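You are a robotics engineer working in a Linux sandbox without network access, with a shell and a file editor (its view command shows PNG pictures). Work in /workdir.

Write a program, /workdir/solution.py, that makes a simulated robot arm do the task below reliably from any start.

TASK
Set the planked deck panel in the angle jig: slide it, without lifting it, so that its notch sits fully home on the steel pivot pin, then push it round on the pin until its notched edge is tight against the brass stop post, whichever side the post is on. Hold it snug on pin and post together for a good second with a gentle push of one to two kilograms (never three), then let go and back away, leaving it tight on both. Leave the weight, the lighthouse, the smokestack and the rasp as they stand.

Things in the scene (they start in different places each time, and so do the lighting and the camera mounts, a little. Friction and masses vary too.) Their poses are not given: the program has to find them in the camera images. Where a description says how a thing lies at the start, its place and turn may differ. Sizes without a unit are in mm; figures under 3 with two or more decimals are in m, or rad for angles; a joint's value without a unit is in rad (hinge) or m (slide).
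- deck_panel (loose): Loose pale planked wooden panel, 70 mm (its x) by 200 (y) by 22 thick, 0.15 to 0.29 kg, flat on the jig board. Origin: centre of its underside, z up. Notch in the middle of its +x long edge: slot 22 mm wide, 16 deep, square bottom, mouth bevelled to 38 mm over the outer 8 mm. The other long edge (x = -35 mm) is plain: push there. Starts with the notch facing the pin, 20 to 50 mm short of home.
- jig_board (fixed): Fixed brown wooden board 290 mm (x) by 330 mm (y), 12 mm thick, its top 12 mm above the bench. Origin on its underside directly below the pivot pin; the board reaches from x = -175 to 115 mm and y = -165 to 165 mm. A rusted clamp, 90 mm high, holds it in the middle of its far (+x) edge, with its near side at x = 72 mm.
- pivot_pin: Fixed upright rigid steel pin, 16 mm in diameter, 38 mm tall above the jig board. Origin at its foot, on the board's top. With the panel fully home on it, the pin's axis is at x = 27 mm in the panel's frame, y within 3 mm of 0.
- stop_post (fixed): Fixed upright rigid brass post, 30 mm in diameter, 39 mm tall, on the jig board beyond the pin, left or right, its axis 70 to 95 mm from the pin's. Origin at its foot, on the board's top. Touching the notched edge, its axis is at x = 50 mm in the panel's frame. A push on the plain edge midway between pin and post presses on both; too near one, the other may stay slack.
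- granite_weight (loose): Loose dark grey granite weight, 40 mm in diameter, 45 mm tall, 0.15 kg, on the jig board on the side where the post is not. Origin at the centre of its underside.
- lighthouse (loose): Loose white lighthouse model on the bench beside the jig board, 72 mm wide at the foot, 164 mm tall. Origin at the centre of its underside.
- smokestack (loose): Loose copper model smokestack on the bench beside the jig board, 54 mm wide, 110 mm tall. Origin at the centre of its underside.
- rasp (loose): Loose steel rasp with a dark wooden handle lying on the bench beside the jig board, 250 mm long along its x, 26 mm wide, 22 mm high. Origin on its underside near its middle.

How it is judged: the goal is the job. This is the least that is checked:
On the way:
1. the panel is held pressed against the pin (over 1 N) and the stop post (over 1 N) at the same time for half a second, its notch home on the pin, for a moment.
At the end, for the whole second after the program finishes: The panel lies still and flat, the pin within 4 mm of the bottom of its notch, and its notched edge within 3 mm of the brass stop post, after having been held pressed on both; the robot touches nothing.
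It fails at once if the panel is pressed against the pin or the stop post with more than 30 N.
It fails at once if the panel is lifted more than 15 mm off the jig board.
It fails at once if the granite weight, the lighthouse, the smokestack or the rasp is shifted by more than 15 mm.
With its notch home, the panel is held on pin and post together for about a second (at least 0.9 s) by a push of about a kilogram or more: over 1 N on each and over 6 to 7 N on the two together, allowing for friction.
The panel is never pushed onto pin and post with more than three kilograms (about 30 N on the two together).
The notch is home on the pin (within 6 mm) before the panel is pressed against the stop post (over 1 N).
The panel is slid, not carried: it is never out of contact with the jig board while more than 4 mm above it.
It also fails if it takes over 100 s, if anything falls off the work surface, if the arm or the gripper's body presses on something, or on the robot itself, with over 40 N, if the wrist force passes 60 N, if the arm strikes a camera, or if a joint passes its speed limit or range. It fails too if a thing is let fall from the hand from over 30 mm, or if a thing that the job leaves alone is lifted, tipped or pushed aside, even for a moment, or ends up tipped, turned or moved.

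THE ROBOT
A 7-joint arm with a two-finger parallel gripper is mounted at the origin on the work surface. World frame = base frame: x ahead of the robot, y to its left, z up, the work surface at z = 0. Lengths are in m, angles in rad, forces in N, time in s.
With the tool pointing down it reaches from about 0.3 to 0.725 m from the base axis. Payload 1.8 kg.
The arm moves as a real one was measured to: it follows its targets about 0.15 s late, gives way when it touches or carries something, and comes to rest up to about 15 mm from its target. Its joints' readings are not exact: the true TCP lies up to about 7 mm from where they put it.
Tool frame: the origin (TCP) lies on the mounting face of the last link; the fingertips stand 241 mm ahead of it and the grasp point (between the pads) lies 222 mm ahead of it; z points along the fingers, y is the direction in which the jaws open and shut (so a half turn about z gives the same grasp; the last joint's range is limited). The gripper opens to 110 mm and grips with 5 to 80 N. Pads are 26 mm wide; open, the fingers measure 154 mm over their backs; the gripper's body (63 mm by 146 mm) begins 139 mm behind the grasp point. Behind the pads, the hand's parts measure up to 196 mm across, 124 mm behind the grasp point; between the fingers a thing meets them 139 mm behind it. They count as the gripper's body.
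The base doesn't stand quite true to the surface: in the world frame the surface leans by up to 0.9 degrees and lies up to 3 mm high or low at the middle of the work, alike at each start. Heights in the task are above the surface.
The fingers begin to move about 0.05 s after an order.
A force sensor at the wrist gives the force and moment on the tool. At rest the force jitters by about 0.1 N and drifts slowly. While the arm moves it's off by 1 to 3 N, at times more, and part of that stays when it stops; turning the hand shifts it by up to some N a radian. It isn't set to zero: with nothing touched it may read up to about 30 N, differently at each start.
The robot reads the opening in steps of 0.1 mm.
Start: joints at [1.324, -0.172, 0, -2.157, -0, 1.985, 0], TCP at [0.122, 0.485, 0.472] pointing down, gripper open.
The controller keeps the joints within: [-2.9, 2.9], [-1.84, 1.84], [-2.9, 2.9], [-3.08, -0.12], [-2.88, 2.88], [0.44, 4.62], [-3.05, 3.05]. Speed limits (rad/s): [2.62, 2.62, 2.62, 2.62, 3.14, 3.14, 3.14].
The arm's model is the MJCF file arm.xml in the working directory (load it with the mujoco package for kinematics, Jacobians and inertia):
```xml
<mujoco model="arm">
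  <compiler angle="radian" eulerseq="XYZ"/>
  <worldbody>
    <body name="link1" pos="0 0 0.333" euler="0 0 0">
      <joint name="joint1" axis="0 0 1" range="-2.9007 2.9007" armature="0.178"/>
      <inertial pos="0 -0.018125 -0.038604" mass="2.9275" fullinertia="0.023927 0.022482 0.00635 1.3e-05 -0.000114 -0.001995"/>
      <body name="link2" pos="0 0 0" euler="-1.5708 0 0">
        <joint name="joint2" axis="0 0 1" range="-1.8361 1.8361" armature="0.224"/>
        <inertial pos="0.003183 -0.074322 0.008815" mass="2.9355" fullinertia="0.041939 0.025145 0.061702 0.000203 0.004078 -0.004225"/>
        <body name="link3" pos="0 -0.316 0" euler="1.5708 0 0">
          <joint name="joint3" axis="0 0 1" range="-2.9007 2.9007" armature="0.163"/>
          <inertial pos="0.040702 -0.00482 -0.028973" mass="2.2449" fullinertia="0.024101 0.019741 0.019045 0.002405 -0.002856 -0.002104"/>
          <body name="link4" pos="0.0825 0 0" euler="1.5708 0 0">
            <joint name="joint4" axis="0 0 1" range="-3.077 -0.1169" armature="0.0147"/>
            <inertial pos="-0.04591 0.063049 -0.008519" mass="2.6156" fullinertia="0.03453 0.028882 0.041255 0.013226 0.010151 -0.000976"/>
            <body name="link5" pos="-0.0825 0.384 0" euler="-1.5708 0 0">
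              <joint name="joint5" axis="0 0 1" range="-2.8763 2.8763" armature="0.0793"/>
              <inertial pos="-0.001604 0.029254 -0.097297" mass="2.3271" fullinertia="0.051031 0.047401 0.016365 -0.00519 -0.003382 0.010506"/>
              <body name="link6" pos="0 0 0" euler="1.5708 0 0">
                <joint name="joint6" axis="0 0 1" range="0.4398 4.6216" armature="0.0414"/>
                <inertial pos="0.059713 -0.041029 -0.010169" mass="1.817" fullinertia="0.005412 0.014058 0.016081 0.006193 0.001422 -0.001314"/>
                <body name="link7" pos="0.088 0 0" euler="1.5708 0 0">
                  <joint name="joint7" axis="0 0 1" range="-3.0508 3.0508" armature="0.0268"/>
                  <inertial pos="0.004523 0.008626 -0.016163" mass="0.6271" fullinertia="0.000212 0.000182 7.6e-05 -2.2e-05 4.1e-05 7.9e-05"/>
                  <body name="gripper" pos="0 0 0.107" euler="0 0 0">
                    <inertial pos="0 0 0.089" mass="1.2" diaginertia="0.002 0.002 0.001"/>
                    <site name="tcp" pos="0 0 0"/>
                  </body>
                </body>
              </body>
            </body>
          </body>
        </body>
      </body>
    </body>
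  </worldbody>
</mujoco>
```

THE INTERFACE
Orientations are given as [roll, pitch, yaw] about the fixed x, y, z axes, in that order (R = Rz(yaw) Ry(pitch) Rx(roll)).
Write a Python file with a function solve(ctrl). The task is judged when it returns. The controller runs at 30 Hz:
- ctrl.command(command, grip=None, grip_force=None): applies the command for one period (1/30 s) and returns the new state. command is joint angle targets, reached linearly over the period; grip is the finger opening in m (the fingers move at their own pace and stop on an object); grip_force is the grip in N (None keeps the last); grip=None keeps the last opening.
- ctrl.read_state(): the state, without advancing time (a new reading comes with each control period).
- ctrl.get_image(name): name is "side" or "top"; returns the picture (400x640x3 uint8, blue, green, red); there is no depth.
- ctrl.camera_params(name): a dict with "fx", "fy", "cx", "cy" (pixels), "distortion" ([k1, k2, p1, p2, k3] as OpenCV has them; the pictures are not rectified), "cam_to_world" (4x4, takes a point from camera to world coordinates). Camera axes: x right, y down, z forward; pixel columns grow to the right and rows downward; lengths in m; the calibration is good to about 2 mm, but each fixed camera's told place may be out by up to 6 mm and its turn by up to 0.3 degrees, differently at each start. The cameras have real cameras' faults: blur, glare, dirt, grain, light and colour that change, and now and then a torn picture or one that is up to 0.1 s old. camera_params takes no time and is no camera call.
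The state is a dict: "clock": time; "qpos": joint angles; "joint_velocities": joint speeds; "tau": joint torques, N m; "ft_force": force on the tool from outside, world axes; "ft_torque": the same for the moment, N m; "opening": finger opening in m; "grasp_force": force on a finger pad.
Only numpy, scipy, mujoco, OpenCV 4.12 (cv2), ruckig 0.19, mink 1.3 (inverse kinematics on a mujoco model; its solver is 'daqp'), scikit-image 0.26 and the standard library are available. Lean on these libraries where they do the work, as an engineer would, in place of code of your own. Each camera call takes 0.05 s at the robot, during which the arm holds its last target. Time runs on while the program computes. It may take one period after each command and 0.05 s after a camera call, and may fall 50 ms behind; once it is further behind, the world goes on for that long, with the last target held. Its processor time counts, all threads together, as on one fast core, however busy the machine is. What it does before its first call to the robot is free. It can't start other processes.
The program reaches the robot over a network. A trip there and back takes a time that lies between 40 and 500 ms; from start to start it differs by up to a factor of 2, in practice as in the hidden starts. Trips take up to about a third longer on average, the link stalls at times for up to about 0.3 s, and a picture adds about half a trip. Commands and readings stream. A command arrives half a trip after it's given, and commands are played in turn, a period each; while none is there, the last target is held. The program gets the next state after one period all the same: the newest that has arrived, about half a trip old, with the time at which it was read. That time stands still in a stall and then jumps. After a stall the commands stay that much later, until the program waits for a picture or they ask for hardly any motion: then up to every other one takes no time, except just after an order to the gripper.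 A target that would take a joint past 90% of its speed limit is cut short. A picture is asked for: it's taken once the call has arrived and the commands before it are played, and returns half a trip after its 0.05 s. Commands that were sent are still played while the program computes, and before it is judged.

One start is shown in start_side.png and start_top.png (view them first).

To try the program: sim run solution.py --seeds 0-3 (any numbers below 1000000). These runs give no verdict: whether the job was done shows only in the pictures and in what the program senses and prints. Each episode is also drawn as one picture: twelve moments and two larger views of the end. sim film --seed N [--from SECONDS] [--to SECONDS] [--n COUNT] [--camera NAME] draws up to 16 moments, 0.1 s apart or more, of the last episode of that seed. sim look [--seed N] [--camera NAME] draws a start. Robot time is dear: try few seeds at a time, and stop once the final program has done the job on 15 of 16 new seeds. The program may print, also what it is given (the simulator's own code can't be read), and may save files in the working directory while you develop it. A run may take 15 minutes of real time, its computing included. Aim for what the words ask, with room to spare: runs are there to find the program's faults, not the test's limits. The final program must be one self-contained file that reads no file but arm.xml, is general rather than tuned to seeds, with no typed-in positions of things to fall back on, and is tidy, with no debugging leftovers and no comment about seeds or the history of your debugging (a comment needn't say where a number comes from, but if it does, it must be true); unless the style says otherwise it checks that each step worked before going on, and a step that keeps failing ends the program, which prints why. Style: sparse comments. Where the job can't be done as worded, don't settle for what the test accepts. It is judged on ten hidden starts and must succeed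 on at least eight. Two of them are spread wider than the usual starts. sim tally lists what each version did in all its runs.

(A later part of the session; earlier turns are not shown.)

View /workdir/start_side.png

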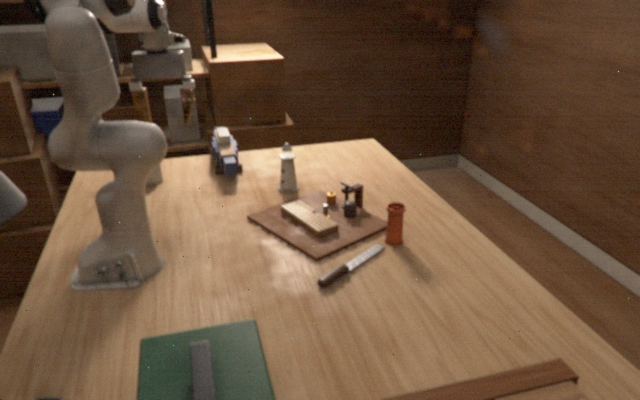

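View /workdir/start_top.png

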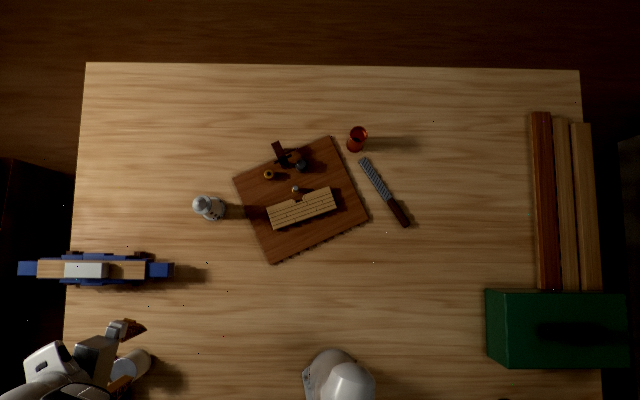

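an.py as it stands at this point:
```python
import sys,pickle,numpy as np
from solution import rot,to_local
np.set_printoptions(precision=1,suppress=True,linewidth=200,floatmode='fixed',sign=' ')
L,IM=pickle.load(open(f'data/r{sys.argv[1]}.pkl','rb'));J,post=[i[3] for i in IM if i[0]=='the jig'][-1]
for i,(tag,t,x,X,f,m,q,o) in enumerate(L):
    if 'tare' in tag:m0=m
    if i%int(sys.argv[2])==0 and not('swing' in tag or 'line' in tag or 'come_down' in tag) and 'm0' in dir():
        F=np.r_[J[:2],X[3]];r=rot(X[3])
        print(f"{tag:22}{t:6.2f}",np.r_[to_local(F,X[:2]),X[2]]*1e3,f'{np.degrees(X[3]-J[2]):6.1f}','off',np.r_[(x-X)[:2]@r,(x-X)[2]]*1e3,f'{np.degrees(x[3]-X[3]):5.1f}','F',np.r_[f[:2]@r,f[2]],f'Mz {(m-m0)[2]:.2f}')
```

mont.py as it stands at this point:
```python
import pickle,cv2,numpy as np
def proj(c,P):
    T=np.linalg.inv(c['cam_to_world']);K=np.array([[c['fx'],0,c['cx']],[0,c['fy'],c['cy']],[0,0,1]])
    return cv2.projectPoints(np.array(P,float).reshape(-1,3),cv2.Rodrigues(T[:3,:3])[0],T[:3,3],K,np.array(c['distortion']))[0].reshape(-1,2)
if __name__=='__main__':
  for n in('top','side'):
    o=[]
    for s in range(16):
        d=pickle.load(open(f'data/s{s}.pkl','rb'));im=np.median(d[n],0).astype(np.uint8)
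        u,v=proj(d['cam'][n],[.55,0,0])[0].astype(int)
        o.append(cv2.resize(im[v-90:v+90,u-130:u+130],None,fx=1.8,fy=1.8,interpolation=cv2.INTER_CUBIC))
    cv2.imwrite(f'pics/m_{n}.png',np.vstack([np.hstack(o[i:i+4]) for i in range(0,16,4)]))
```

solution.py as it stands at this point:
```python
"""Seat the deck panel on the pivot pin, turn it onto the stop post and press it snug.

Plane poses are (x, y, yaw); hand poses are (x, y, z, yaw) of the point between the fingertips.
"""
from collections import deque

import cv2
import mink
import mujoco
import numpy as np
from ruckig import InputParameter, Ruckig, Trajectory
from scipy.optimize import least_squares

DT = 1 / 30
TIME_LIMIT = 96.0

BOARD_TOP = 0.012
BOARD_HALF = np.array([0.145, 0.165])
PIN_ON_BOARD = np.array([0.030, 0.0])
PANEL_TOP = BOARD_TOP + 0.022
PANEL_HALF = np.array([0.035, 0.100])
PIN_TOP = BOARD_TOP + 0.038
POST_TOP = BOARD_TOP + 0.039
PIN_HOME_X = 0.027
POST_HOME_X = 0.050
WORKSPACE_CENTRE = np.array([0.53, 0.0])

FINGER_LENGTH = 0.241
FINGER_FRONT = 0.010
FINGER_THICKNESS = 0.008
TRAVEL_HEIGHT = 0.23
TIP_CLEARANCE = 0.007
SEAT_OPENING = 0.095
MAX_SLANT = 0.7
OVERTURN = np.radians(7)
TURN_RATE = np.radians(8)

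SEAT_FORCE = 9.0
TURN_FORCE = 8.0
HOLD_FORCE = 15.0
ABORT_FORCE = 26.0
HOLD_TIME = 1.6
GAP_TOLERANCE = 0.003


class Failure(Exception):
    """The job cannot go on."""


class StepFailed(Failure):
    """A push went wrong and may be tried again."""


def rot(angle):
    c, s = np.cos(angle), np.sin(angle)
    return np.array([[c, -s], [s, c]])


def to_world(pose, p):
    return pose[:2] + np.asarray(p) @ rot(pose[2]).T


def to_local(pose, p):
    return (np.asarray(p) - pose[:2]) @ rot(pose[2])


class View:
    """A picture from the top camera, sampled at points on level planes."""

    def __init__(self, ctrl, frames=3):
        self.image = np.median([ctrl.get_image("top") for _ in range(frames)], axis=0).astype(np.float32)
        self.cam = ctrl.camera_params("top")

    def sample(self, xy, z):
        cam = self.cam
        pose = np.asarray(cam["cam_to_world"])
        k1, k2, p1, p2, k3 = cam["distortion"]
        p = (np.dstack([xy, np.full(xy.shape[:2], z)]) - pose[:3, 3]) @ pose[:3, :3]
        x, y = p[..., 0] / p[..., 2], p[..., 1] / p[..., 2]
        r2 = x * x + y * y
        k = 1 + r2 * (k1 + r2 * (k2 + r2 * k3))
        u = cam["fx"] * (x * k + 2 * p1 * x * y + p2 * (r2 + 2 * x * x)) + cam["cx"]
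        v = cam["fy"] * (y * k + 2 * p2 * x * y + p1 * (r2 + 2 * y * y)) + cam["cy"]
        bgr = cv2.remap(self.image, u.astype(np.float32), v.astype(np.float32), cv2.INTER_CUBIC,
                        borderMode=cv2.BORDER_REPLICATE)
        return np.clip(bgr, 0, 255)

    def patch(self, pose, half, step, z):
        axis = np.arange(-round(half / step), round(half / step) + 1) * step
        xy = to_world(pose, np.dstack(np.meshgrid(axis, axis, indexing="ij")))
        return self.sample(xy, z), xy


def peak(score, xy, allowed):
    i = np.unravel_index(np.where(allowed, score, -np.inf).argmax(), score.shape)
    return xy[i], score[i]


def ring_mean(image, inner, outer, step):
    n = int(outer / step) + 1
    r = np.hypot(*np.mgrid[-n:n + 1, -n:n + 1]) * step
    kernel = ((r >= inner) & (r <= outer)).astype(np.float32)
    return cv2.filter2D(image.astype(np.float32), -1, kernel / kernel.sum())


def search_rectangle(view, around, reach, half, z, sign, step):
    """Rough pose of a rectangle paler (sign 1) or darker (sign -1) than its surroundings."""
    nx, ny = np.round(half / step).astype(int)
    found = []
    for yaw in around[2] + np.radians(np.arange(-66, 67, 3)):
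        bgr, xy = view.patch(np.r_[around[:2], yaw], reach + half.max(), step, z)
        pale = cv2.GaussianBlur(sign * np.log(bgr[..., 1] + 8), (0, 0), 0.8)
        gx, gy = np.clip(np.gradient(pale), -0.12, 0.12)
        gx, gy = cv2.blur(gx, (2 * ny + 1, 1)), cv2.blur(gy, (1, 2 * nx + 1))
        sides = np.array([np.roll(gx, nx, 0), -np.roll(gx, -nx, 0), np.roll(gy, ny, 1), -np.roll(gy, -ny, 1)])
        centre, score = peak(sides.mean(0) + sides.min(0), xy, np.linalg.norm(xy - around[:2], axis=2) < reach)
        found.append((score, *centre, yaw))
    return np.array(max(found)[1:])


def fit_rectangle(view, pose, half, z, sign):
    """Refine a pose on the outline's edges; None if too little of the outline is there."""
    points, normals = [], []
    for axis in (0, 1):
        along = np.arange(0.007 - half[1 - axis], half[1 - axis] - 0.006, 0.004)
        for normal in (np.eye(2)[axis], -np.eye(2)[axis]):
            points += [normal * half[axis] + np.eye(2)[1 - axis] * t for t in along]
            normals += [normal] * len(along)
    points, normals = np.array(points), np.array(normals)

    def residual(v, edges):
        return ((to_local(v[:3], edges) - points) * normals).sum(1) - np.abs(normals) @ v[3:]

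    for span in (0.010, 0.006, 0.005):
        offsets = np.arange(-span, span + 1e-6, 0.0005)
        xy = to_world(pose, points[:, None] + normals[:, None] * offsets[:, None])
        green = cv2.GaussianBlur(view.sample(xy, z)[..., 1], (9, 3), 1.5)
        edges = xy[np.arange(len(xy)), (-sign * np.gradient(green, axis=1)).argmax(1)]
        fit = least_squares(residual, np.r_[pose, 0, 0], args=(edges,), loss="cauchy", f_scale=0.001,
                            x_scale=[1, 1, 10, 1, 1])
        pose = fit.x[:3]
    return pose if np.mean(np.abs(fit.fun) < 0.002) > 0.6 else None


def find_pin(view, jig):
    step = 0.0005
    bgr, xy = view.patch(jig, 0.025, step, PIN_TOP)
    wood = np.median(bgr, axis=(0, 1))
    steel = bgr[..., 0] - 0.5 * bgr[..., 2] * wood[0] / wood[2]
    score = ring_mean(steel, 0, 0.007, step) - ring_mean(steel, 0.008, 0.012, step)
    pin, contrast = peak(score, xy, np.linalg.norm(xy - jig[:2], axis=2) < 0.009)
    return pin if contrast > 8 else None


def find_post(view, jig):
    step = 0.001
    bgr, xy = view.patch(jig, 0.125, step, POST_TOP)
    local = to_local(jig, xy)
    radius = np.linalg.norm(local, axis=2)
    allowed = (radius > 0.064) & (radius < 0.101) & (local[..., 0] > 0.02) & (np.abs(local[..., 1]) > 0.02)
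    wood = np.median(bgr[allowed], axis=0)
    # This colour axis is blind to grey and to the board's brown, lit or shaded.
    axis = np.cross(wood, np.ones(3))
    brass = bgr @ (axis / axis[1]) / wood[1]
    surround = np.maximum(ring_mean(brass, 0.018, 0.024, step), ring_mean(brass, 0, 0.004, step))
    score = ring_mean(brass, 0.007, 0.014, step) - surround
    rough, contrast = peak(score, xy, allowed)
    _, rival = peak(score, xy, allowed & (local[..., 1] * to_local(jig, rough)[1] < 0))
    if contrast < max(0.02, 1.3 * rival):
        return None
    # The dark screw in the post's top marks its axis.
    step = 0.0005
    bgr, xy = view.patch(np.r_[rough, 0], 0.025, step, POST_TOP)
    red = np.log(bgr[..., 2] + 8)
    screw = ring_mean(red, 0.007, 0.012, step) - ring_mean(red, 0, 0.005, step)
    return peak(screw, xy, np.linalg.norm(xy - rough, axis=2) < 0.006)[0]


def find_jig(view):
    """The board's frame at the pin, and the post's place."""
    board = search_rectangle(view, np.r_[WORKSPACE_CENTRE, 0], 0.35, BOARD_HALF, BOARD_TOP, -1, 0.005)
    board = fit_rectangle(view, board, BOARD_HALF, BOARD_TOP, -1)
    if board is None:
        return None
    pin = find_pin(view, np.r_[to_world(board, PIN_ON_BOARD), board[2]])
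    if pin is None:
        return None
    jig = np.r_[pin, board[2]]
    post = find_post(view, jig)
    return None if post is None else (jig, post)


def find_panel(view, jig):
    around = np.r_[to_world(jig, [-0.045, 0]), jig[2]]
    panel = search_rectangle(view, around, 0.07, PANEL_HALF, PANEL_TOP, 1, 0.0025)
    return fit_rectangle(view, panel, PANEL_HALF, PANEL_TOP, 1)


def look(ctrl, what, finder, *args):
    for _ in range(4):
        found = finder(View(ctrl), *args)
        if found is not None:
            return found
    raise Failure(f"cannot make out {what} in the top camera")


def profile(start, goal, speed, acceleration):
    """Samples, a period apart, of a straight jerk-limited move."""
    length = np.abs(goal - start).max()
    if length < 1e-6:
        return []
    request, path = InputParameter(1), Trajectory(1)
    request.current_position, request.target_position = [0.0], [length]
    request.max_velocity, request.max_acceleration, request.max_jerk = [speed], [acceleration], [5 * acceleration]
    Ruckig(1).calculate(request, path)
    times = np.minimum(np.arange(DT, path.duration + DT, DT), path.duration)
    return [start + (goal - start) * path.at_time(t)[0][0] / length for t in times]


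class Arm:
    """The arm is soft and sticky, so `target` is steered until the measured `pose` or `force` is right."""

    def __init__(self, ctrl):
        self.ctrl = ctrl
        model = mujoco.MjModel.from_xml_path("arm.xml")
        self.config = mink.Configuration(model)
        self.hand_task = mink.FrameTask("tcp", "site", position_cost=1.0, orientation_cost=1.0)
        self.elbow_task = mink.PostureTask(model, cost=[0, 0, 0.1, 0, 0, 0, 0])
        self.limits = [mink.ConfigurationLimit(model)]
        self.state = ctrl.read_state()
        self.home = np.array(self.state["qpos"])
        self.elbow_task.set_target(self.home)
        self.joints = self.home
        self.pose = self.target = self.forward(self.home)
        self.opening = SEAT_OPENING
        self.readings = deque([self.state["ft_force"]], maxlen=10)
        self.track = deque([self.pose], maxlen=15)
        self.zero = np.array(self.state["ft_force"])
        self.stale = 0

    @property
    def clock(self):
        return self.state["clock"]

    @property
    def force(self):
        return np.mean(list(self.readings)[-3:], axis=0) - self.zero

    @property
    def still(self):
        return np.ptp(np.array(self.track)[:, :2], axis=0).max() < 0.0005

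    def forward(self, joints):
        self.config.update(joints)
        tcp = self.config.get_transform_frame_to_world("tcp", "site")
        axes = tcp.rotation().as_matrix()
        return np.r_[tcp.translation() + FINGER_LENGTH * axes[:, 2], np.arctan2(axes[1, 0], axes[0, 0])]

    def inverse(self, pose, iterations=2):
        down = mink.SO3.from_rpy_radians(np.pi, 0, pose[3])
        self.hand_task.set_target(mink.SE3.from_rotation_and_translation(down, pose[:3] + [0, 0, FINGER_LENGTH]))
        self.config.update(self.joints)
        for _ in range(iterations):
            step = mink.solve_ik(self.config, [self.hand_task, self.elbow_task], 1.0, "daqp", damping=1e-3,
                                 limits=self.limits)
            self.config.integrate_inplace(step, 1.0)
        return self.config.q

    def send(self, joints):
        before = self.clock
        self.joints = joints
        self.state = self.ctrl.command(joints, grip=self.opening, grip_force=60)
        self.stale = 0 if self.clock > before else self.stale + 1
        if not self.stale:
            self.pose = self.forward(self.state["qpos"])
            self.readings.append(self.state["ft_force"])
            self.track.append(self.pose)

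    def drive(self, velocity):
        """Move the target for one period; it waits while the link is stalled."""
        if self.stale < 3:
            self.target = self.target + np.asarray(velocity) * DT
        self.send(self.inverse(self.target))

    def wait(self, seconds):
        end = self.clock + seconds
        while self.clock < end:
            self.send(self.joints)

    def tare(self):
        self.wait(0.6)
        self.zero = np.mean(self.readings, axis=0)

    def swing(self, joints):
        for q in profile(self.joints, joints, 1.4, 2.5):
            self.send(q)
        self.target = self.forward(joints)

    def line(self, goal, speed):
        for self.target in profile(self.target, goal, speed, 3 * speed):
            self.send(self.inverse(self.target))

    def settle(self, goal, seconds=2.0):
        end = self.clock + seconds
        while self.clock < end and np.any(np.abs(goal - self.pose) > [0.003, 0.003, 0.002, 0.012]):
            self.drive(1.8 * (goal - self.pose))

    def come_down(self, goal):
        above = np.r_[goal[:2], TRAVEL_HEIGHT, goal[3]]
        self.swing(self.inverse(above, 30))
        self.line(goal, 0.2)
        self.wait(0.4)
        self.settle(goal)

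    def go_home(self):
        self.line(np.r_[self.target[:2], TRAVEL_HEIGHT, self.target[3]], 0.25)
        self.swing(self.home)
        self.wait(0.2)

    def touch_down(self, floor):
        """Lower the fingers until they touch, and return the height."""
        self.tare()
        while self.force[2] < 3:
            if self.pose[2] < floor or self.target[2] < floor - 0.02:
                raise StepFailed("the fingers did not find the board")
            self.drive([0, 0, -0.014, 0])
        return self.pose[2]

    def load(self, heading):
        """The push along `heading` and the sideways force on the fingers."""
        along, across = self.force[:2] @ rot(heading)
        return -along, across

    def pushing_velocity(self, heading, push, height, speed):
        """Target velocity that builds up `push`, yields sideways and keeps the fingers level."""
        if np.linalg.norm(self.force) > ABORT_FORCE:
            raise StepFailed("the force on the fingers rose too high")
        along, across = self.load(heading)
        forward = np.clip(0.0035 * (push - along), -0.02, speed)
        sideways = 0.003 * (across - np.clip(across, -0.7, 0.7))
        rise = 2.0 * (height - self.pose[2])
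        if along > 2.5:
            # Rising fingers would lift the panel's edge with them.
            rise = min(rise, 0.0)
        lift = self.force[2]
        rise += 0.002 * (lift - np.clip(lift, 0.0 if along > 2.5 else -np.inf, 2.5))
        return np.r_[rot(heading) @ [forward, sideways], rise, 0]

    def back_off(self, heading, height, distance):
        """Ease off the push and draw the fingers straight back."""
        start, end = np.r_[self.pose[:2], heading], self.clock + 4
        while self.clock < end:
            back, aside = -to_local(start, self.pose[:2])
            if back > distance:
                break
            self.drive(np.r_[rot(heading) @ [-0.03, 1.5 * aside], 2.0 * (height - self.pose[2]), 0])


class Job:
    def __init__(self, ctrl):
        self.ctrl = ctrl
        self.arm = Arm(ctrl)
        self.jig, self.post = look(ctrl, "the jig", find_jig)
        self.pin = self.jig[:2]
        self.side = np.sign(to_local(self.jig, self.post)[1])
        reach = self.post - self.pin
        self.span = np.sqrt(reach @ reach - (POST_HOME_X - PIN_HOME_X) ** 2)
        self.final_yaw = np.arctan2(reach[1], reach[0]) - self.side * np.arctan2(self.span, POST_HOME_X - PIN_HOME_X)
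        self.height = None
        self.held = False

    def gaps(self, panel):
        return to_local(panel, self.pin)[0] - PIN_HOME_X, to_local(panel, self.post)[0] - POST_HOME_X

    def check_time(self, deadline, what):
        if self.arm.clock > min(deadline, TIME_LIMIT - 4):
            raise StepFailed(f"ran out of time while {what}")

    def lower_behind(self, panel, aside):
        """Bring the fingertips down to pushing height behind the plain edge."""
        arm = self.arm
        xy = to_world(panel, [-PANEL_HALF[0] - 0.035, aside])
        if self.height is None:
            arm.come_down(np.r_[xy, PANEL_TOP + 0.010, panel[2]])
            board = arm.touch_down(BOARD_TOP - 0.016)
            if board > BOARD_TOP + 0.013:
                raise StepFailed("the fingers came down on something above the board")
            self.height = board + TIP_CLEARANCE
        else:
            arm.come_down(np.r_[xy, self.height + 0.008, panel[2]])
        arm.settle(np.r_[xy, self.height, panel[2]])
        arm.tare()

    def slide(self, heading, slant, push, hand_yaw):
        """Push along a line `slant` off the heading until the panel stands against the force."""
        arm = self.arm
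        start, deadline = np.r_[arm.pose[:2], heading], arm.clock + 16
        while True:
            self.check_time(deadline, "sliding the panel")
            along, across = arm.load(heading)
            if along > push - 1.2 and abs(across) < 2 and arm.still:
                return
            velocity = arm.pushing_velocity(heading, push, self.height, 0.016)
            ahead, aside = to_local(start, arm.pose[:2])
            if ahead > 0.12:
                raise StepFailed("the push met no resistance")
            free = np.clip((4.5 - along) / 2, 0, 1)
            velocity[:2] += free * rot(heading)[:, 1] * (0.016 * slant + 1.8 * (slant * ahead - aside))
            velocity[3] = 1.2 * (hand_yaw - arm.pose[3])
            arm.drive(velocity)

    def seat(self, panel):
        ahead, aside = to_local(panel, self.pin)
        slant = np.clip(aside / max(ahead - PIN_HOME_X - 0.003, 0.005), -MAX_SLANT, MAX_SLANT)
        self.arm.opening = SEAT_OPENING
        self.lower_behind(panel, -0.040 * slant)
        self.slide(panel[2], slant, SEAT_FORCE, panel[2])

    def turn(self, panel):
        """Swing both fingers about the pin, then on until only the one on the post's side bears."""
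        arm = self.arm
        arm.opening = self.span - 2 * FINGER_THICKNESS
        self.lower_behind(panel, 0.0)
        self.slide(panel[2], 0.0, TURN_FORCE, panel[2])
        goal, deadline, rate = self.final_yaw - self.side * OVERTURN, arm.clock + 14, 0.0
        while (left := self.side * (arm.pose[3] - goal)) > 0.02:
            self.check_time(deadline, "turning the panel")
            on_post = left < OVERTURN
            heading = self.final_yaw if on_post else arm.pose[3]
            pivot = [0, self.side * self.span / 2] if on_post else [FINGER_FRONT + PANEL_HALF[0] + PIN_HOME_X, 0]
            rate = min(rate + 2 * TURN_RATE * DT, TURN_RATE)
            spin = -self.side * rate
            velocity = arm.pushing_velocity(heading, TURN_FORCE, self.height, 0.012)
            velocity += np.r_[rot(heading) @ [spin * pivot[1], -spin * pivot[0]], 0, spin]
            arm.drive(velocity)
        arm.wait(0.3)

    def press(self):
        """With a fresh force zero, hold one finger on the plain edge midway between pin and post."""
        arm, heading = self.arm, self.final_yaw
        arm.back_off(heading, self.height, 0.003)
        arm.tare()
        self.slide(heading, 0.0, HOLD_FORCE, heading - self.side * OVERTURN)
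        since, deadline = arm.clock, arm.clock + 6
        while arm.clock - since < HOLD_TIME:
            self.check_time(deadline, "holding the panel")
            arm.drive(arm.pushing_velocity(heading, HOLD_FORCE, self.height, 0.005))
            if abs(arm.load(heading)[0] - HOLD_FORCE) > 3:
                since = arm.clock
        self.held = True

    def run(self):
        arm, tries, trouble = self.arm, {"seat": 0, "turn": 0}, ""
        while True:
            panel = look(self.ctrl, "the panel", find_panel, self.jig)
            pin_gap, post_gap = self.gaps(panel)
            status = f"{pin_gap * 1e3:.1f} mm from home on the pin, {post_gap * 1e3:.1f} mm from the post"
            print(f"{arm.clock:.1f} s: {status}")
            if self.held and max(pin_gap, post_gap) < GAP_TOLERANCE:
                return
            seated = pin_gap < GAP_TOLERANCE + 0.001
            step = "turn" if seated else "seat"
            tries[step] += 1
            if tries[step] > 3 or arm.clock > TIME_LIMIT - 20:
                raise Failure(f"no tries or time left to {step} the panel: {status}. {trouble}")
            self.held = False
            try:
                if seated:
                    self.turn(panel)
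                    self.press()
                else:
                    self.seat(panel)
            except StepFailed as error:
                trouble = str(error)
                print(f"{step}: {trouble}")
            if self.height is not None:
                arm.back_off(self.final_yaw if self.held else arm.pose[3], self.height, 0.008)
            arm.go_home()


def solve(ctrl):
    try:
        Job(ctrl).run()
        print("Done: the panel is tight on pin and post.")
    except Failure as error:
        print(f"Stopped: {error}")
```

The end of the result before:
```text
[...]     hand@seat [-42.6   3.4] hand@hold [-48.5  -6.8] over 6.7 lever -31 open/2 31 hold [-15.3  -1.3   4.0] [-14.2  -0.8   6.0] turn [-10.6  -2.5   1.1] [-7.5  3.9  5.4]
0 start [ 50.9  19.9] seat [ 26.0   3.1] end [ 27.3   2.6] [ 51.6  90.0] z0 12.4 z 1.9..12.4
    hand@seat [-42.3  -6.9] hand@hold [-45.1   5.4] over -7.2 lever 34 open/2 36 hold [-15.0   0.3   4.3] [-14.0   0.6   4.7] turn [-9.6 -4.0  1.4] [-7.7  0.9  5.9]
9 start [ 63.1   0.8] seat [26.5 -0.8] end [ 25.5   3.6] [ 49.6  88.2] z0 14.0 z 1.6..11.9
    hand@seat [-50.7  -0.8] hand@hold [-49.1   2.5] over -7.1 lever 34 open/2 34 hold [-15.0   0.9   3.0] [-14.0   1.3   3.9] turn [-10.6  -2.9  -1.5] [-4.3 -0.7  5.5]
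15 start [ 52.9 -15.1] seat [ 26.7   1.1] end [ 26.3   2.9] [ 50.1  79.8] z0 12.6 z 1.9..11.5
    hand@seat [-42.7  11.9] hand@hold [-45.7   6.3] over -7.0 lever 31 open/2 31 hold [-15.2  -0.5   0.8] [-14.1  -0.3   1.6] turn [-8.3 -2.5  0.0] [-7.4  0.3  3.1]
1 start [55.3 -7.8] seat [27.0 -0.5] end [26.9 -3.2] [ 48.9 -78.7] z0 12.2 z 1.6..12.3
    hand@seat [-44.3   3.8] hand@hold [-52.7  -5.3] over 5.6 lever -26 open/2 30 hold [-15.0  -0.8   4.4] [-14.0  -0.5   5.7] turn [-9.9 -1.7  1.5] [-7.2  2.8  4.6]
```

```bash
cd /workdir; python an.py 9 6 | sed -n '/turn\/slide/,$p'; python an.py 0 6 | grep seat/
```

View /workdir/pics/m.png

```text
turn/slide             27.68 [-97.2   1.4  19.9]    8.5 off [ 9.6 -2.6 -1.8]  -0.6 F [ 0.1  0.1  0.0] Mz -0.00
turn/slide             27.88 [-96.3   1.4  20.2]    8.6 off [11.9 -2.6 -1.6]  -0.7 F [-0.2  0.1 -0.2] Mz -0.00
turn/slide             28.08 [-92.5   1.2  20.9]    8.7 off [11.2 -2.2 -2.2]  -0.9 F [-0.2  0.2 -0.3] Mz 0.00
turn/slide             28.28 [-88.6   0.7  20.8]    8.7 off [10.6 -1.4 -2.1]  -0.9 F [-0.1 -0.0 -0.2] Mz 0.01
turn/slide             28.48 [-84.9   0.3  20.6]    8.6 off [10.1 -0.8 -1.8]  -0.9 F [ 0.1 -0.0  0.1] Mz 0.01
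turn/slide             28.68 [-81.1   0.1  20.6]    8.5 off [ 9.5 -0.2 -1.6]  -0.9 F [ 0.0  0.0 -0.4] Mz -0.00
turn/slide             28.88 [-77.9  -0.3  20.5]    8.4 off [ 9.5  0.5 -1.4]  -0.8 F [-1.5 -0.4  0.4] Mz -0.06
turn/slide             29.08 [-77.4  -0.8  20.4]    8.2 off [12.2  1.2 -1.2]  -0.6 F [-4.0  0.0  1.4] Mz -0.02
turn/slide             29.28 [-77.3  -0.7  20.4]    8.2 off [14.4  1.1 -1.2]  -0.5 F [-5.7 -0.8  1.5] Mz -0.01
turn/slide             29.48 [-77.3  -0.6  20.4]    8.1 off [15.6  0.9 -1.2]  -0.4 F [-6.9 -1.0  2.0] Mz -0.02
turn                   29.68 [-77.3  -0.6  20.3]    8.1 off [16.1  1.1 -1.1]  -0.8 F [-7.6 -1.3  2.3] Mz -0.02
turn                   29.88 [-77.2  -0.6  20.3]    7.9 off [16.2  1.8 -1.1]  -1.6 F [-7.9 -1.2  2.5] Mz -0.01
turn                   30.08 [-77.2  -0.8  20.3]    7.1 off [16.3  2.9 -1.0]  -2.4 F [-7.8 -1.0  3.1] Mz 0.00
turn                   30.28 [-76.9  -1.0  20.2]    5.8 off [16.0  3.4 -0.5]  -2.6 F [-8.0 -1.3  3.8] Mz 0.01
turn                   30.48 [-76.7  -1.2  20.1]    4.2 off [ 15.7   3.5   0.1]  -2.7 F [-8.5 -1.6  3.9] Mz 0.01
turn                   30.68 [-76.5  -1.5  19.9]    2.7 off [ 15.1   3.7   0.8]  -2.7 F [-8.2 -1.2  4.0] Mz 0.03
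turn                   30.88 [-76.3  -1.8  19.8]    1.1 off [ 14.7   4.1   1.6]  -2.8 F [-8.2 -1.1  4.3] Mz 0.05
turn                   31.08 [-76.1  -2.0  19.7]   -0.4 off [ 14.2   4.4   2.4]  -2.8 F [-8.3 -0.9  3.9] Mz 0.05
turn                   31.28 [-75.9  -2.3  19.5]   -2.0 off [ 13.6   4.9   3.1]  -2.8 F [-8.6 -0.7  4.0] Mz 0.05
turn                   31.48 [-75.7  -2.5  19.4]   -3.6 off [ 12.8   5.2   3.8]  -2.8 F [-8.9 -1.1  4.3] Mz 0.05
turn                   31.68 [-75.5  -2.7  19.3]   -5.2 off [ 12.1   5.5   4.5]  -2.8 F [-8.4 -0.7  3.8] Mz 0.06
turn                   31.88 [-75.2  -2.9  19.3]   -6.8 off [ 11.4   5.9   5.0]  -2.9 F [-8.6 -1.2  3.6] Mz 0.05
turn                   32.08 [-75.0  -3.2  19.4]   -8.4 off [ 10.8   5.9   5.4]  -2.8 F [-7.9 -1.4  3.2] Mz 0.03
turn                   32.27 [-74.8  -3.4  19.4]  -10.0 off [ 10.6   6.1   5.6]  -2.9 F [-8.0 -1.2  2.6] Mz 0.04
turn                   32.48 [-74.5  -3.6  19.3]  -11.6 off [ 10.3   6.2   5.7]  -2.9 F [-7.9 -1.4  2.8] Mz 0.02
turn                   32.68 [-74.3  -3.8  19.3]  -13.2 off [ 10.0   6.3   5.8]  -2.9 F [-7.7 -1.3  2.3] Mz 0.03
turn                   32.88 [-74.1  -4.0  19.2]  -14.5 off [ 10.2   6.6   5.8]  -3.1 F [-7.0 -1.5  2.1] Mz 0.02
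turn                   33.08 [-73.9  -4.2  19.2]  -16.1 off [ 10.5   6.5   5.9]  -3.1 F [-6.9 -1.5  1.5] Mz 0.02
turn                   33.28 [-73.7  -4.4  19.2]  -17.7 off [ 11.1   6.4   5.8]  -3.1 F [-6.1 -1.4  0.5] Mz 0.01
turn                   33.48 [-73.6  -4.5  19.2]  -19.3 off [ 12.5   6.5   5.8]  -3.1 F [-5.3 -1.5 -0.5] Mz -0.01
turn                   33.68 [-73.3  -4.6  19.3]  -20.9 off [ 14.4   6.6   5.5]  -3.2 F [-4.3 -0.8 -0.8] Mz 0.01
turn                   33.88 [-73.0  -4.7  19.5]  -22.4 off [ 16.4   7.0   5.0]  -3.2 F [-5.1 -1.0 -0.6] Mz 0.01
turn                   34.08 [-72.6  -4.7  19.8]  -24.1 off [ 17.6   7.1   4.4]  -3.2 F [-6.3 -1.2 -1.0] Mz -0.00
turn                   34.28 [-72.3  -4.9  20.1]  -25.7 off [ 18.3   7.4   3.7]  -3.2 F [-6.8 -1.3 -1.4] Mz -0.01
turn                   34.48 [-72.0  -4.9  20.4]  -27.2 off [ 18.8   7.7   3.0]  -3.2 F [-7.2 -1.3 -1.3] Mz -0.01
turn                   34.68 [-71.8  -5.1  20.1]  -28.8 off [ 18.9   8.1   2.6]  -3.2 F [-7.6 -1.0 -0.9] Mz 0.01
turn                   34.88 [-71.6  -5.0  19.8]  -30.3 off [ 18.9   8.3   2.7]  -3.3 F [-7.7 -1.3 -0.8] Mz -0.00
turn                   35.08 [-71.4  -4.9  19.6]  -31.9 off [ 18.7   8.4   2.6]  -3.3 F [-7.8 -1.3 -0.8] Mz 0.00
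turn                   35.28 [-71.2  -4.8  19.5]  -33.6 off [ 18.3   8.5   2.5]  -3.3 F [-8.1 -1.0 -0.4] Mz 0.01
turn                   35.48 [-71.0  -4.7  19.4]  -35.1 off [ 17.9   8.8   2.5]  -3.3 F [-8.3 -1.0 -0.5] Mz 0.01
turn                   35.68 [-70.9  -4.8  19.5]  -36.6 off [ 17.4   8.8   2.2]  -3.5 F [-7.9 -1.9  0.1] Mz 0.31
turn                   35.88 [-71.5  -5.8  19.6]  -37.7 off [ 16.7   8.0   2.2]  -3.9 F [-8.4 -2.8  0.5] Mz 0.34
turn                   36.08 [-72.4  -7.5  19.5]  -39.1 off [ 15.7   7.0   2.2]  -4.1 F [-9.2 -2.7  2.6] Mz 0.39
turn                   36.28 [-73.2  -9.1  19.4]  -40.6 off [ 14.3   6.3   2.8]  -4.2 F [-10.0  -2.4   4.6] Mz 0.42
turn                   36.45 [-73.9 -10.4  19.3]  -41.9 off [ 12.2   5.6   3.9]  -4.6 F [-10.4  -2.6   5.5] Mz 0.43
turn                   36.68 [-74.8 -12.4  19.3]  -43.7 off [ 12.3   5.4   4.3]  -3.3 F [-10.6  -2.8   5.1] Mz 0.43
turn                   36.88 [-75.4 -13.5  19.4]  -44.6 off [ 13.0   5.4   4.2]  -2.4 F [-9.9 -2.2  4.5] Mz 0.39
press/back_off         37.08 [-75.6 -14.1  19.4]  -45.1 off [ 9.4  4.8  4.6]  -1.9 F [-9.8 -2.0  4.4] Mz 0.39
press/back_off         37.28 [-76.2 -14.5  19.5]  -45.4 off [ 4.1  3.9  5.1]  -1.6 F [-6.3 -1.1  2.2] Mz 0.24
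press/back_off         37.48 [-76.9 -15.0  19.6]  -45.8 off [-1.1  2.9  5.6]  -1.2 F [-2.3 -0.4  0.1] Mz 0.11
press/back_off         37.68 [-77.7 -15.0  20.0]  -46.1 off [-6.0  1.3  5.7]  -0.9 F [-0.1 -0.1 -0.4] Mz 0.04
press/tare             37.88 [-82.4 -15.3  20.9]  -46.2 off [-3.3  1.1  4.9]  -0.8 F [-0.1  0.1 -0.3] Mz 0.00
press/tare             38.08 [-86.3 -16.3  21.7]  -46.2 off [ 0.7  2.1  4.1]  -0.8 F [-0.4 -0.1 -0.2] Mz 0.00
press/tare             38.28 [-86.3 -16.3  22.0]  -46.2 off [ 0.7  2.1  3.8]  -0.8 F [-0.3  0.0 -0.1] Mz 0.00
press/slide            38.48 [-86.3 -16.3  21.9]  -46.2 off [ 2.2  2.3  3.7]  -0.4 F [ 0.1 -0.0 -0.1] Mz 0.01
press/slide            38.68 [-86.0 -16.2  22.0]  -46.2 off [ 5.1  2.7  3.2]   0.3 F [ 0.1 -0.0 -0.1] Mz 0.01
press/slide            38.87 [-85.4 -15.8  22.2]  -46.2 off [ 7.6  2.8  2.6]   1.0 F [ 0.1 -0.0  0.0] Mz 0.00
press/slide            39.08 [-84.2 -14.9  23.0]  -46.1 off [ 9.6  2.5  1.2]   1.6 F [ 0.0 -0.0  0.1] Mz 0.01
press/slide            39.28 [-82.0 -13.7  24.6]  -45.6 off [10.4  2.1 -1.4]   1.7 F [-0.0  0.0 -0.1] Mz 0.00
press/slide            39.48 [-79.9 -13.2  25.5]  -44.9 off [11.4  2.7 -4.0]   1.5 F [-0.2 -0.1  0.2] Mz 0.01
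press/slide            39.68 [-77.2 -12.4  24.2]  -44.4 off [11.8  3.0 -4.3]   1.3 F [ 0.0 -0.3  0.1] Mz 0.00
press/slide            39.88 [-75.7 -11.4  21.5]  -43.8 off [13.4  3.2 -2.6]   1.0 F [-2.5 -0.6  0.7] Mz 0.09
press/slide            40.08 [-75.0 -10.6  20.2]  -43.3 off [15.8  3.3 -1.3]   0.6 F [-4.5 -1.0  1.8] Mz 0.20
press/slide            40.27 [-74.6 -10.1  20.1]  -43.0 off [18.5  3.5 -1.2]   0.2 F [-6.8 -1.6  2.7] Mz 0.27
press/slide            40.48 [-74.4 -10.0  20.3]  -42.8 off [21.5  3.9 -1.1]  -0.1 F [-8.4 -1.5  3.4] Mz 0.34
press/slide            40.68 [-74.3  -9.9  20.4]  -42.7 off [24.5  4.3 -0.9]  -0.4 F [-9.4 -1.3  3.6] Mz 0.38
press/slide            40.88 [-74.1 -10.0  20.6]  -42.6 off [27.6  4.7 -0.6]  -0.6 F [-10.9  -1.1   3.7] Mz 0.43
press/slide            41.08 [-74.0 -10.0  20.8]  -42.6 off [29.9  5.1 -0.3]  -0.7 F [-12.3  -1.1   3.9] Mz 0.47
press/slide            41.27 [-74.0 -10.1  21.0]  -42.6 off [ 31.4   5.3   0.1]  -0.9 F [-13.4  -0.8   4.1] Mz 0.48
press                  41.48 [-73.9 -10.2  21.2]  -42.6 off [ 32.2   5.6   0.4]  -1.0 F [-14.1  -0.6   3.9] Mz 0.50
press                  41.68 [-73.9 -10.2  21.3]  -42.6 off [ 32.8   5.8   0.7]  -1.0 F [-14.5  -0.5   3.5] Mz 0.50
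press                  41.88 [-73.9 -10.3  21.4]  -42.6 off [ 33.0   6.1   0.9]  -1.0 F [-14.6  -0.6   3.4] Mz 0.51
press                  42.08 [-73.9 -10.2  21.4]  -42.6 off [ 33.2   6.3   1.0]  -1.0 F [-14.8  -0.7   3.3] Mz 0.51
press                  42.28 [-73.9 -10.2  21.5]  -42.6 off [ 33.3   6.3   1.1]  -1.0 F [-14.8  -0.8   3.2] Mz 0.50
press                  42.48 [-73.9 -10.2  21.5]  -42.6 off [ 33.4   6.4   1.1]  -1.0 F [-14.9  -0.8   3.2] Mz 0.51
press                  42.68 [-73.9 -10.3  21.5]  -42.6 off [ 33.4   6.6   1.2]  -1.0 F [-14.9  -0.8   3.1] Mz 0.51
press                  42.88 [-73.9 -10.3  21.5]  -42.6 off [ 33.5   6.6   1.2]  -1.0 F [-14.9  -0.8   3.0] Mz 0.51
back_off               43.07 [-73.8 -10.3  21.5]  -42.6 off [ 31.5   6.4   1.1]  -1.0 F [-14.9  -0.9   3.1] Mz 0.51
back_off               43.28 [-73.9 -10.3  21.5]  -42.6 off [ 25.6   5.8   0.9]  -1.0 F [-14.7  -0.7   3.0] Mz 0.50
back_off               43.48 [-74.2 -10.3  21.3]  -42.6 off [ 19.9   5.2   0.9]  -1.0 F [-13.0  -0.8   4.1] Mz 0.43
back_off               43.67 [-74.5 -10.3  21.1]  -42.6 off [ 14.3   4.5   1.0]  -1.0 F [-10.5  -0.8   5.5] Mz 0.34
back_off               43.88 [-75.0 -10.5  20.3]  -42.6 off [ 8.8  4.0  1.9]  -1.0 F [-7.1 -0.2  4.3] Mz 0.24
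back_off               44.08 [-75.3 -10.6  18.8]  -42.6 off [ 3.1  3.6  3.9]  -1.0 F [-4.0 -0.1  1.9] Mz 0.15
back_off               44.28 [-75.6 -10.7  18.0]  -42.6 off [-2.5  3.0  5.7]  -1.0 F [-1.6 -0.1  0.5] Mz 0.06
back_off               44.48 [-77.0 -10.7  18.6]  -42.8 off [-7.1  2.2  6.2]  -0.8 F [ 0.2 -0.3  0.0] Mz 0.00
back_off               44.68 [-82.3 -11.0  19.9]  -42.8 off [-7.7  1.6  5.6]  -0.8 F [ 0.3  0.1 -0.0] Mz 0.00
go_home                47.88 [ 360.4  673.0  228.8]   59.3 off [-0.1 -1.8  1.8]   2.5 F [-0.1  1.4  0.1] Mz -0.16
seat/slide             11.81 [-118.5  -47.3   20.0]  -10.6 off [-2.7  0.3  5.0]  -0.6 F [ 0.1  0.1 -0.0] Mz -0.01
seat/slide             12.03 [-118.5  -47.1   20.0]  -10.6 off [ 0.6  2.5  4.8]  -0.6 F [ 0.2  0.0 -0.0] Mz -0.01
seat/slide             12.22 [-118.6  -45.9   20.1]  -10.5 off [ 3.8  3.5  4.4]  -0.7 F [-0.0  0.0 -0.1] Mz -0.01
seat/slide             12.43 [-116.0  -44.0   22.0]  -10.4 off [ 4.3  3.6  1.9]  -0.8 F [-0.2  0.2  0.0] Mz -0.00
seat/slide             12.62 [-113.2  -42.5   23.9]  -10.4 off [ 4.8  4.0 -1.3]  -0.8 F [-0.1  0.3  0.2] Mz 0.00
seat/slide             12.82 [-110.9  -41.1   24.8]  -10.5 off [ 5.6  4.6 -4.2]  -0.8 F [-0.1  0.1  0.3] Mz -0.00
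seat/slide             13.02 [-108.4  -39.5   23.0]  -10.5 off [ 6.4  5.1 -4.3]  -0.8 F [ 0.3 -0.2  0.3] Mz -0.01
seat/slide             13.22 [-105.2  -37.7   20.4]  -10.5 off [ 6.4  5.4 -2.7]  -0.8 F [ 0.1  0.0  0.2] Mz 0.00
seat/slide             13.42 [-101.7  -35.7   19.2]  -10.5 off [ 6.1  5.7 -1.7]  -0.8 F [-0.0  0.0  0.1] Mz 0.00
seat/slide             13.62 [-97.8 -33.3  18.9]  -10.5 off [ 5.4  5.8 -1.3]  -0.8 F [-0.1 -0.0 -0.1] Mz -0.01
seat/slide             13.82 [-93.6 -30.7  19.1]  -10.5 off [ 4.4  5.8 -1.2]  -0.7 F [-0.1 -0.3  0.4] Mz -0.08
seat/slide             14.03 [-90.7 -28.7  18.6]  -10.6 off [ 4.7  6.2 -0.6]  -0.7 F [-1.1 -0.7  0.5] Mz -0.01
seat/slide             14.22 [-87.4 -25.8  18.8]  -10.6 off [ 4.6  6.0 -0.4]  -0.7 F [-0.8 -0.2  0.1] Mz -0.02
seat/slide             14.43 [-84.1 -23.1  19.0]  -10.5 off [ 4.5  5.7 -0.4]  -0.7 F [-0.6 -0.5  0.0] Mz -0.02
seat/slide             14.62 [-81.5 -20.7  19.2]  -10.5 off [ 5.1  5.7 -0.5]  -0.7 F [-0.9 -0.5  0.0] Mz 0.01
seat/slide             14.82 [-79.1 -18.3  19.3]  -10.4 off [ 5.9  5.4 -0.5]  -0.8 F [-1.3 -0.2  0.3] Mz 0.03
seat/slide             15.03 [-76.6 -15.8  19.4]  -10.4 off [ 6.5  4.7 -0.5]  -0.9 F [-1.8 -0.1  0.4] Mz 0.06
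seat/slide             15.22 [-74.5 -13.8  19.5]  -10.3 off [ 7.7  4.3 -0.6]  -1.0 F [-2.4  0.3  0.6] Mz 0.08
seat/slide             15.43 [-71.1 -11.5  19.5]  -10.3 off [ 7.4  3.5 -0.7]  -1.1 F [-1.5  0.6 -0.0] Mz 0.06
seat/slide             15.62 [-68.4 -10.7  19.4]  -10.4 off [ 8.0  4.3 -0.5]  -1.0 F [-2.5 -0.4  1.5] Mz 0.07
seat/slide             15.82 [-68.4 -10.7  19.4]  -10.5 off [11.1  5.7 -0.5]  -1.0 F [-3.8 -0.6  1.3] Mz 0.05
seat/slide             16.02 [-68.3 -10.7  19.4]  -10.5 off [14.1  5.7 -0.5]  -0.9 F [-5.4 -1.3  2.0] Mz 0.04
seat/slide             16.23 [-68.3 -10.7  19.3]  -10.5 off [16.3  5.2 -0.5]  -0.9 F [-6.5 -1.7  2.4] Mz 0.02
seat/slide             16.40 [-68.3 -10.7  19.3]  -10.5 off [17.8  4.5 -0.4]  -0.9 F [-7.4 -2.3  3.0] Mz 0.02
seat/slide             16.62 [-68.3 -10.7  19.3]  -10.5 off [18.8  3.6 -0.2]  -0.8 F [-7.8 -2.3  3.1] Mz -0.00
seat/slide             16.82 [-68.2 -10.7  19.3]  -10.5 off [19.5  2.7 -0.0]  -0.8 F [-8.1 -2.0  3.0] Mz 0.02
```

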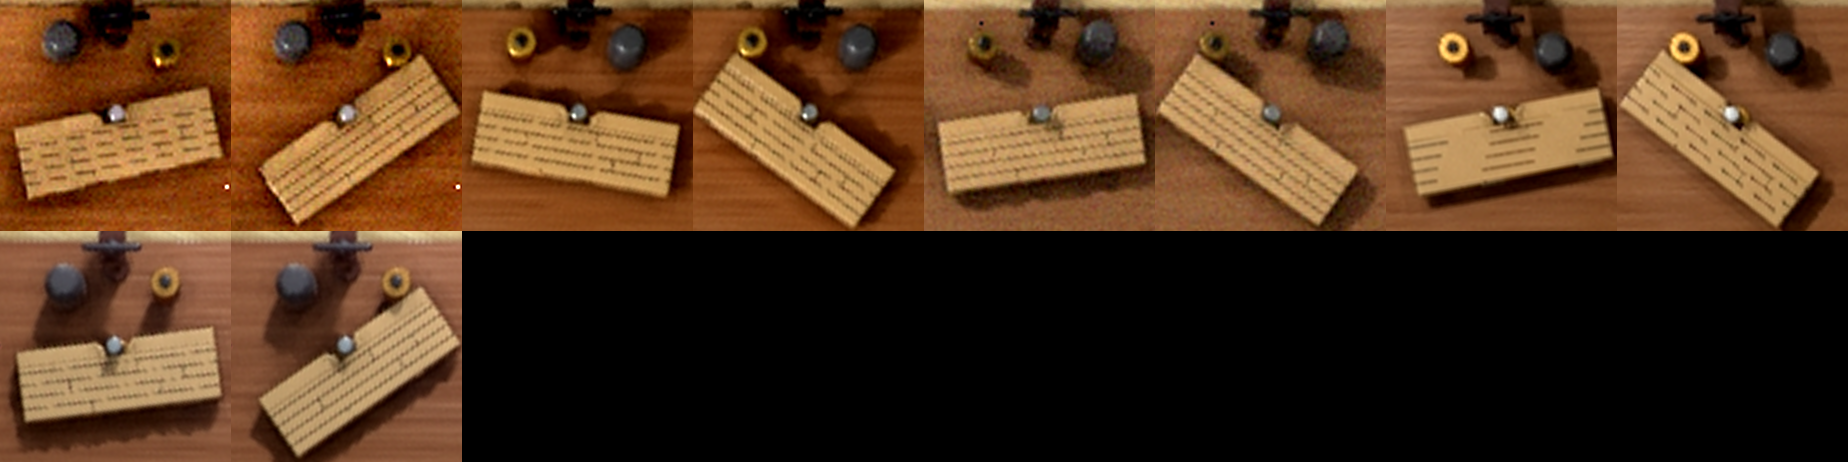

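```bash
cd /workdir; python - <<'E'
s=open('solution.py').read()
def r(a,b):
    global s
    assert s.count(a)==1,a
    s=s.replace(a,b)
r('''        if along > 2.5:
            # Rising fingers would lift the panel's edge with them.
            rise = min(rise, 0.0)
        lift = self.force[2]
        rise += 0.002 * (lift - np.clip(lift, 0.0 if along > 2.5 else -np.inf, 2.5))
''','''        bearing = self.force[2]
        if along > 3.5:
            # Rising fingers would lift the panel's edge with them, so keep bearing down a little.
            rise = min(rise, 0.0) + 0.002 * min(bearing - 1.0, 0.0)
        rise += 0.002 * max(bearing - 3.0, 0.0)
''')
r("self.force[2] < 3:","self.force[2] < TOUCH_FORCE:")
r("SEAT_FORCE = 9.0","TOUCH_FORCE = 4.0\nSEAT_FORCE = 9.0")
r("FINGER_THICKNESS = 0.008\n","FINGER_INSET = 0.006\n")
r("2 * FINGER_THICKNESS","2 * FINGER_INSET")
r('''        for self.target in profile(self.target, goal, speed, 3 * speed):
            self.send(self.inverse(self.target))
''','''        for pose in profile(self.target, goal, speed, 3 * speed):
            self.send(self.inverse(pose))
        self.target = goal
''')
r('''            print(f"{arm.clock:.1f} s: {status}")''','''            print(f"The panel is {status}.")''')
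r('''    def seat(self, panel):
''','''    def seat(self, panel):
        """Two fingers keep the panel square while a slanted push brings its notch onto the pin."""
''')
open('solution.py','w').write(s)
E
cat > aug.py <<'E'
import pickle,numpy as np,cv2,solution as S
from mont import proj
rg=np.random.default_rng(0)
def V(im,cam):
    v=S.View.__new__(S.View);v.image=np.clip(im,0,255).round().astype(np.float32);v.cam=cam;return v
def run(v):
    r=S.find_jig(v)
    if r is None:return None
    p=S.find_panel(v,r[0])
    return None if p is None else np.r_[S.to_local(p,r[0][:2]),S.to_local(p,r[1]),r[0][:2]]*1e3
Y,X=np.mgrid[:400,:640]
res={}
for k in range(16):
    d=pickle.load(open(f'data/s{k}.pkl','rb'));im=np.median(d['top'],0);c=d['cam']['top'];ref=run(V(im,c))
    u,w=proj(c,[*ref[4:]/1e3,.03])[0]+rg.normal(0,20,2);blob=np.exp(-((X-u)**2+(Y-w)**2)/2/25**2)[...,None]
    for n,a in dict(bright=im*1.35,dark=im*.4+rg.normal(0,2.5,im.shape),blur=cv2.GaussianBlur(im,(0,0),1.2),glare=im*(1-.5*blob)+120*blob,dirt=im*(1-.6*blob),tint=im*[1.4,1,.8],warm=im*[.6,1,1.2]).items():
        r=run(V(a,c));res.setdefault(n,[]).append(None if r is None else float(abs(r-ref).max().round(1)))
for n in res:print(n,res[n])
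E
python aug.py
```

```text
bright [0.1, 0.0, 0.5, 0.0, 0.1, 0.4, 0.4, 0.0, 0.1, 0.5, 0.1, 0.6, 0.1, 0.4, 0.0, 0.5]
dark [0.5, 0.3, 0.9, 0.3, 0.3, 0.4, 0.7, 0.3, 0.4, 0.5, 0.6, None, 0.3, 0.6, 0.3, 0.4]
blur [0.7, 0.7, 0.6, 0.6, 0.5, 0.8, 0.4, 0.9, 0.9, 0.5, 0.5, 0.6, 0.5, 0.6, 0.5, 1.2]
glare [0.6, 0.7, 0.5, 0.1, 0.8, 0.6, 0.3, 0.5, 0.2, 0.2, 0.0, 0.1, 0.7, 0.4, 0.4, 0.6]
dirt [0.2, 0.0, 0.5, 0.2, 0.1, 0.5, 0.1, 0.0, 0.1, 0.5, 0.2, 0.4, 0.5, 0.1, 0.1, 0.5]
tint [0.0, 0.1, 0.0, 0.0, 0.1, 0.0, 0.0, 0.0, 0.0, 0.5, 0.2, 0.0, 0.0, 0.0, 0.0, 0.0]
warm [0.0, 0.1, 0.0, 0.0, 0.0, 0.4, 0.5, 0.0, 0.0, 0.2, 0.2, 20.1, 0.2, 0.0, 0.4, 0.0]
```

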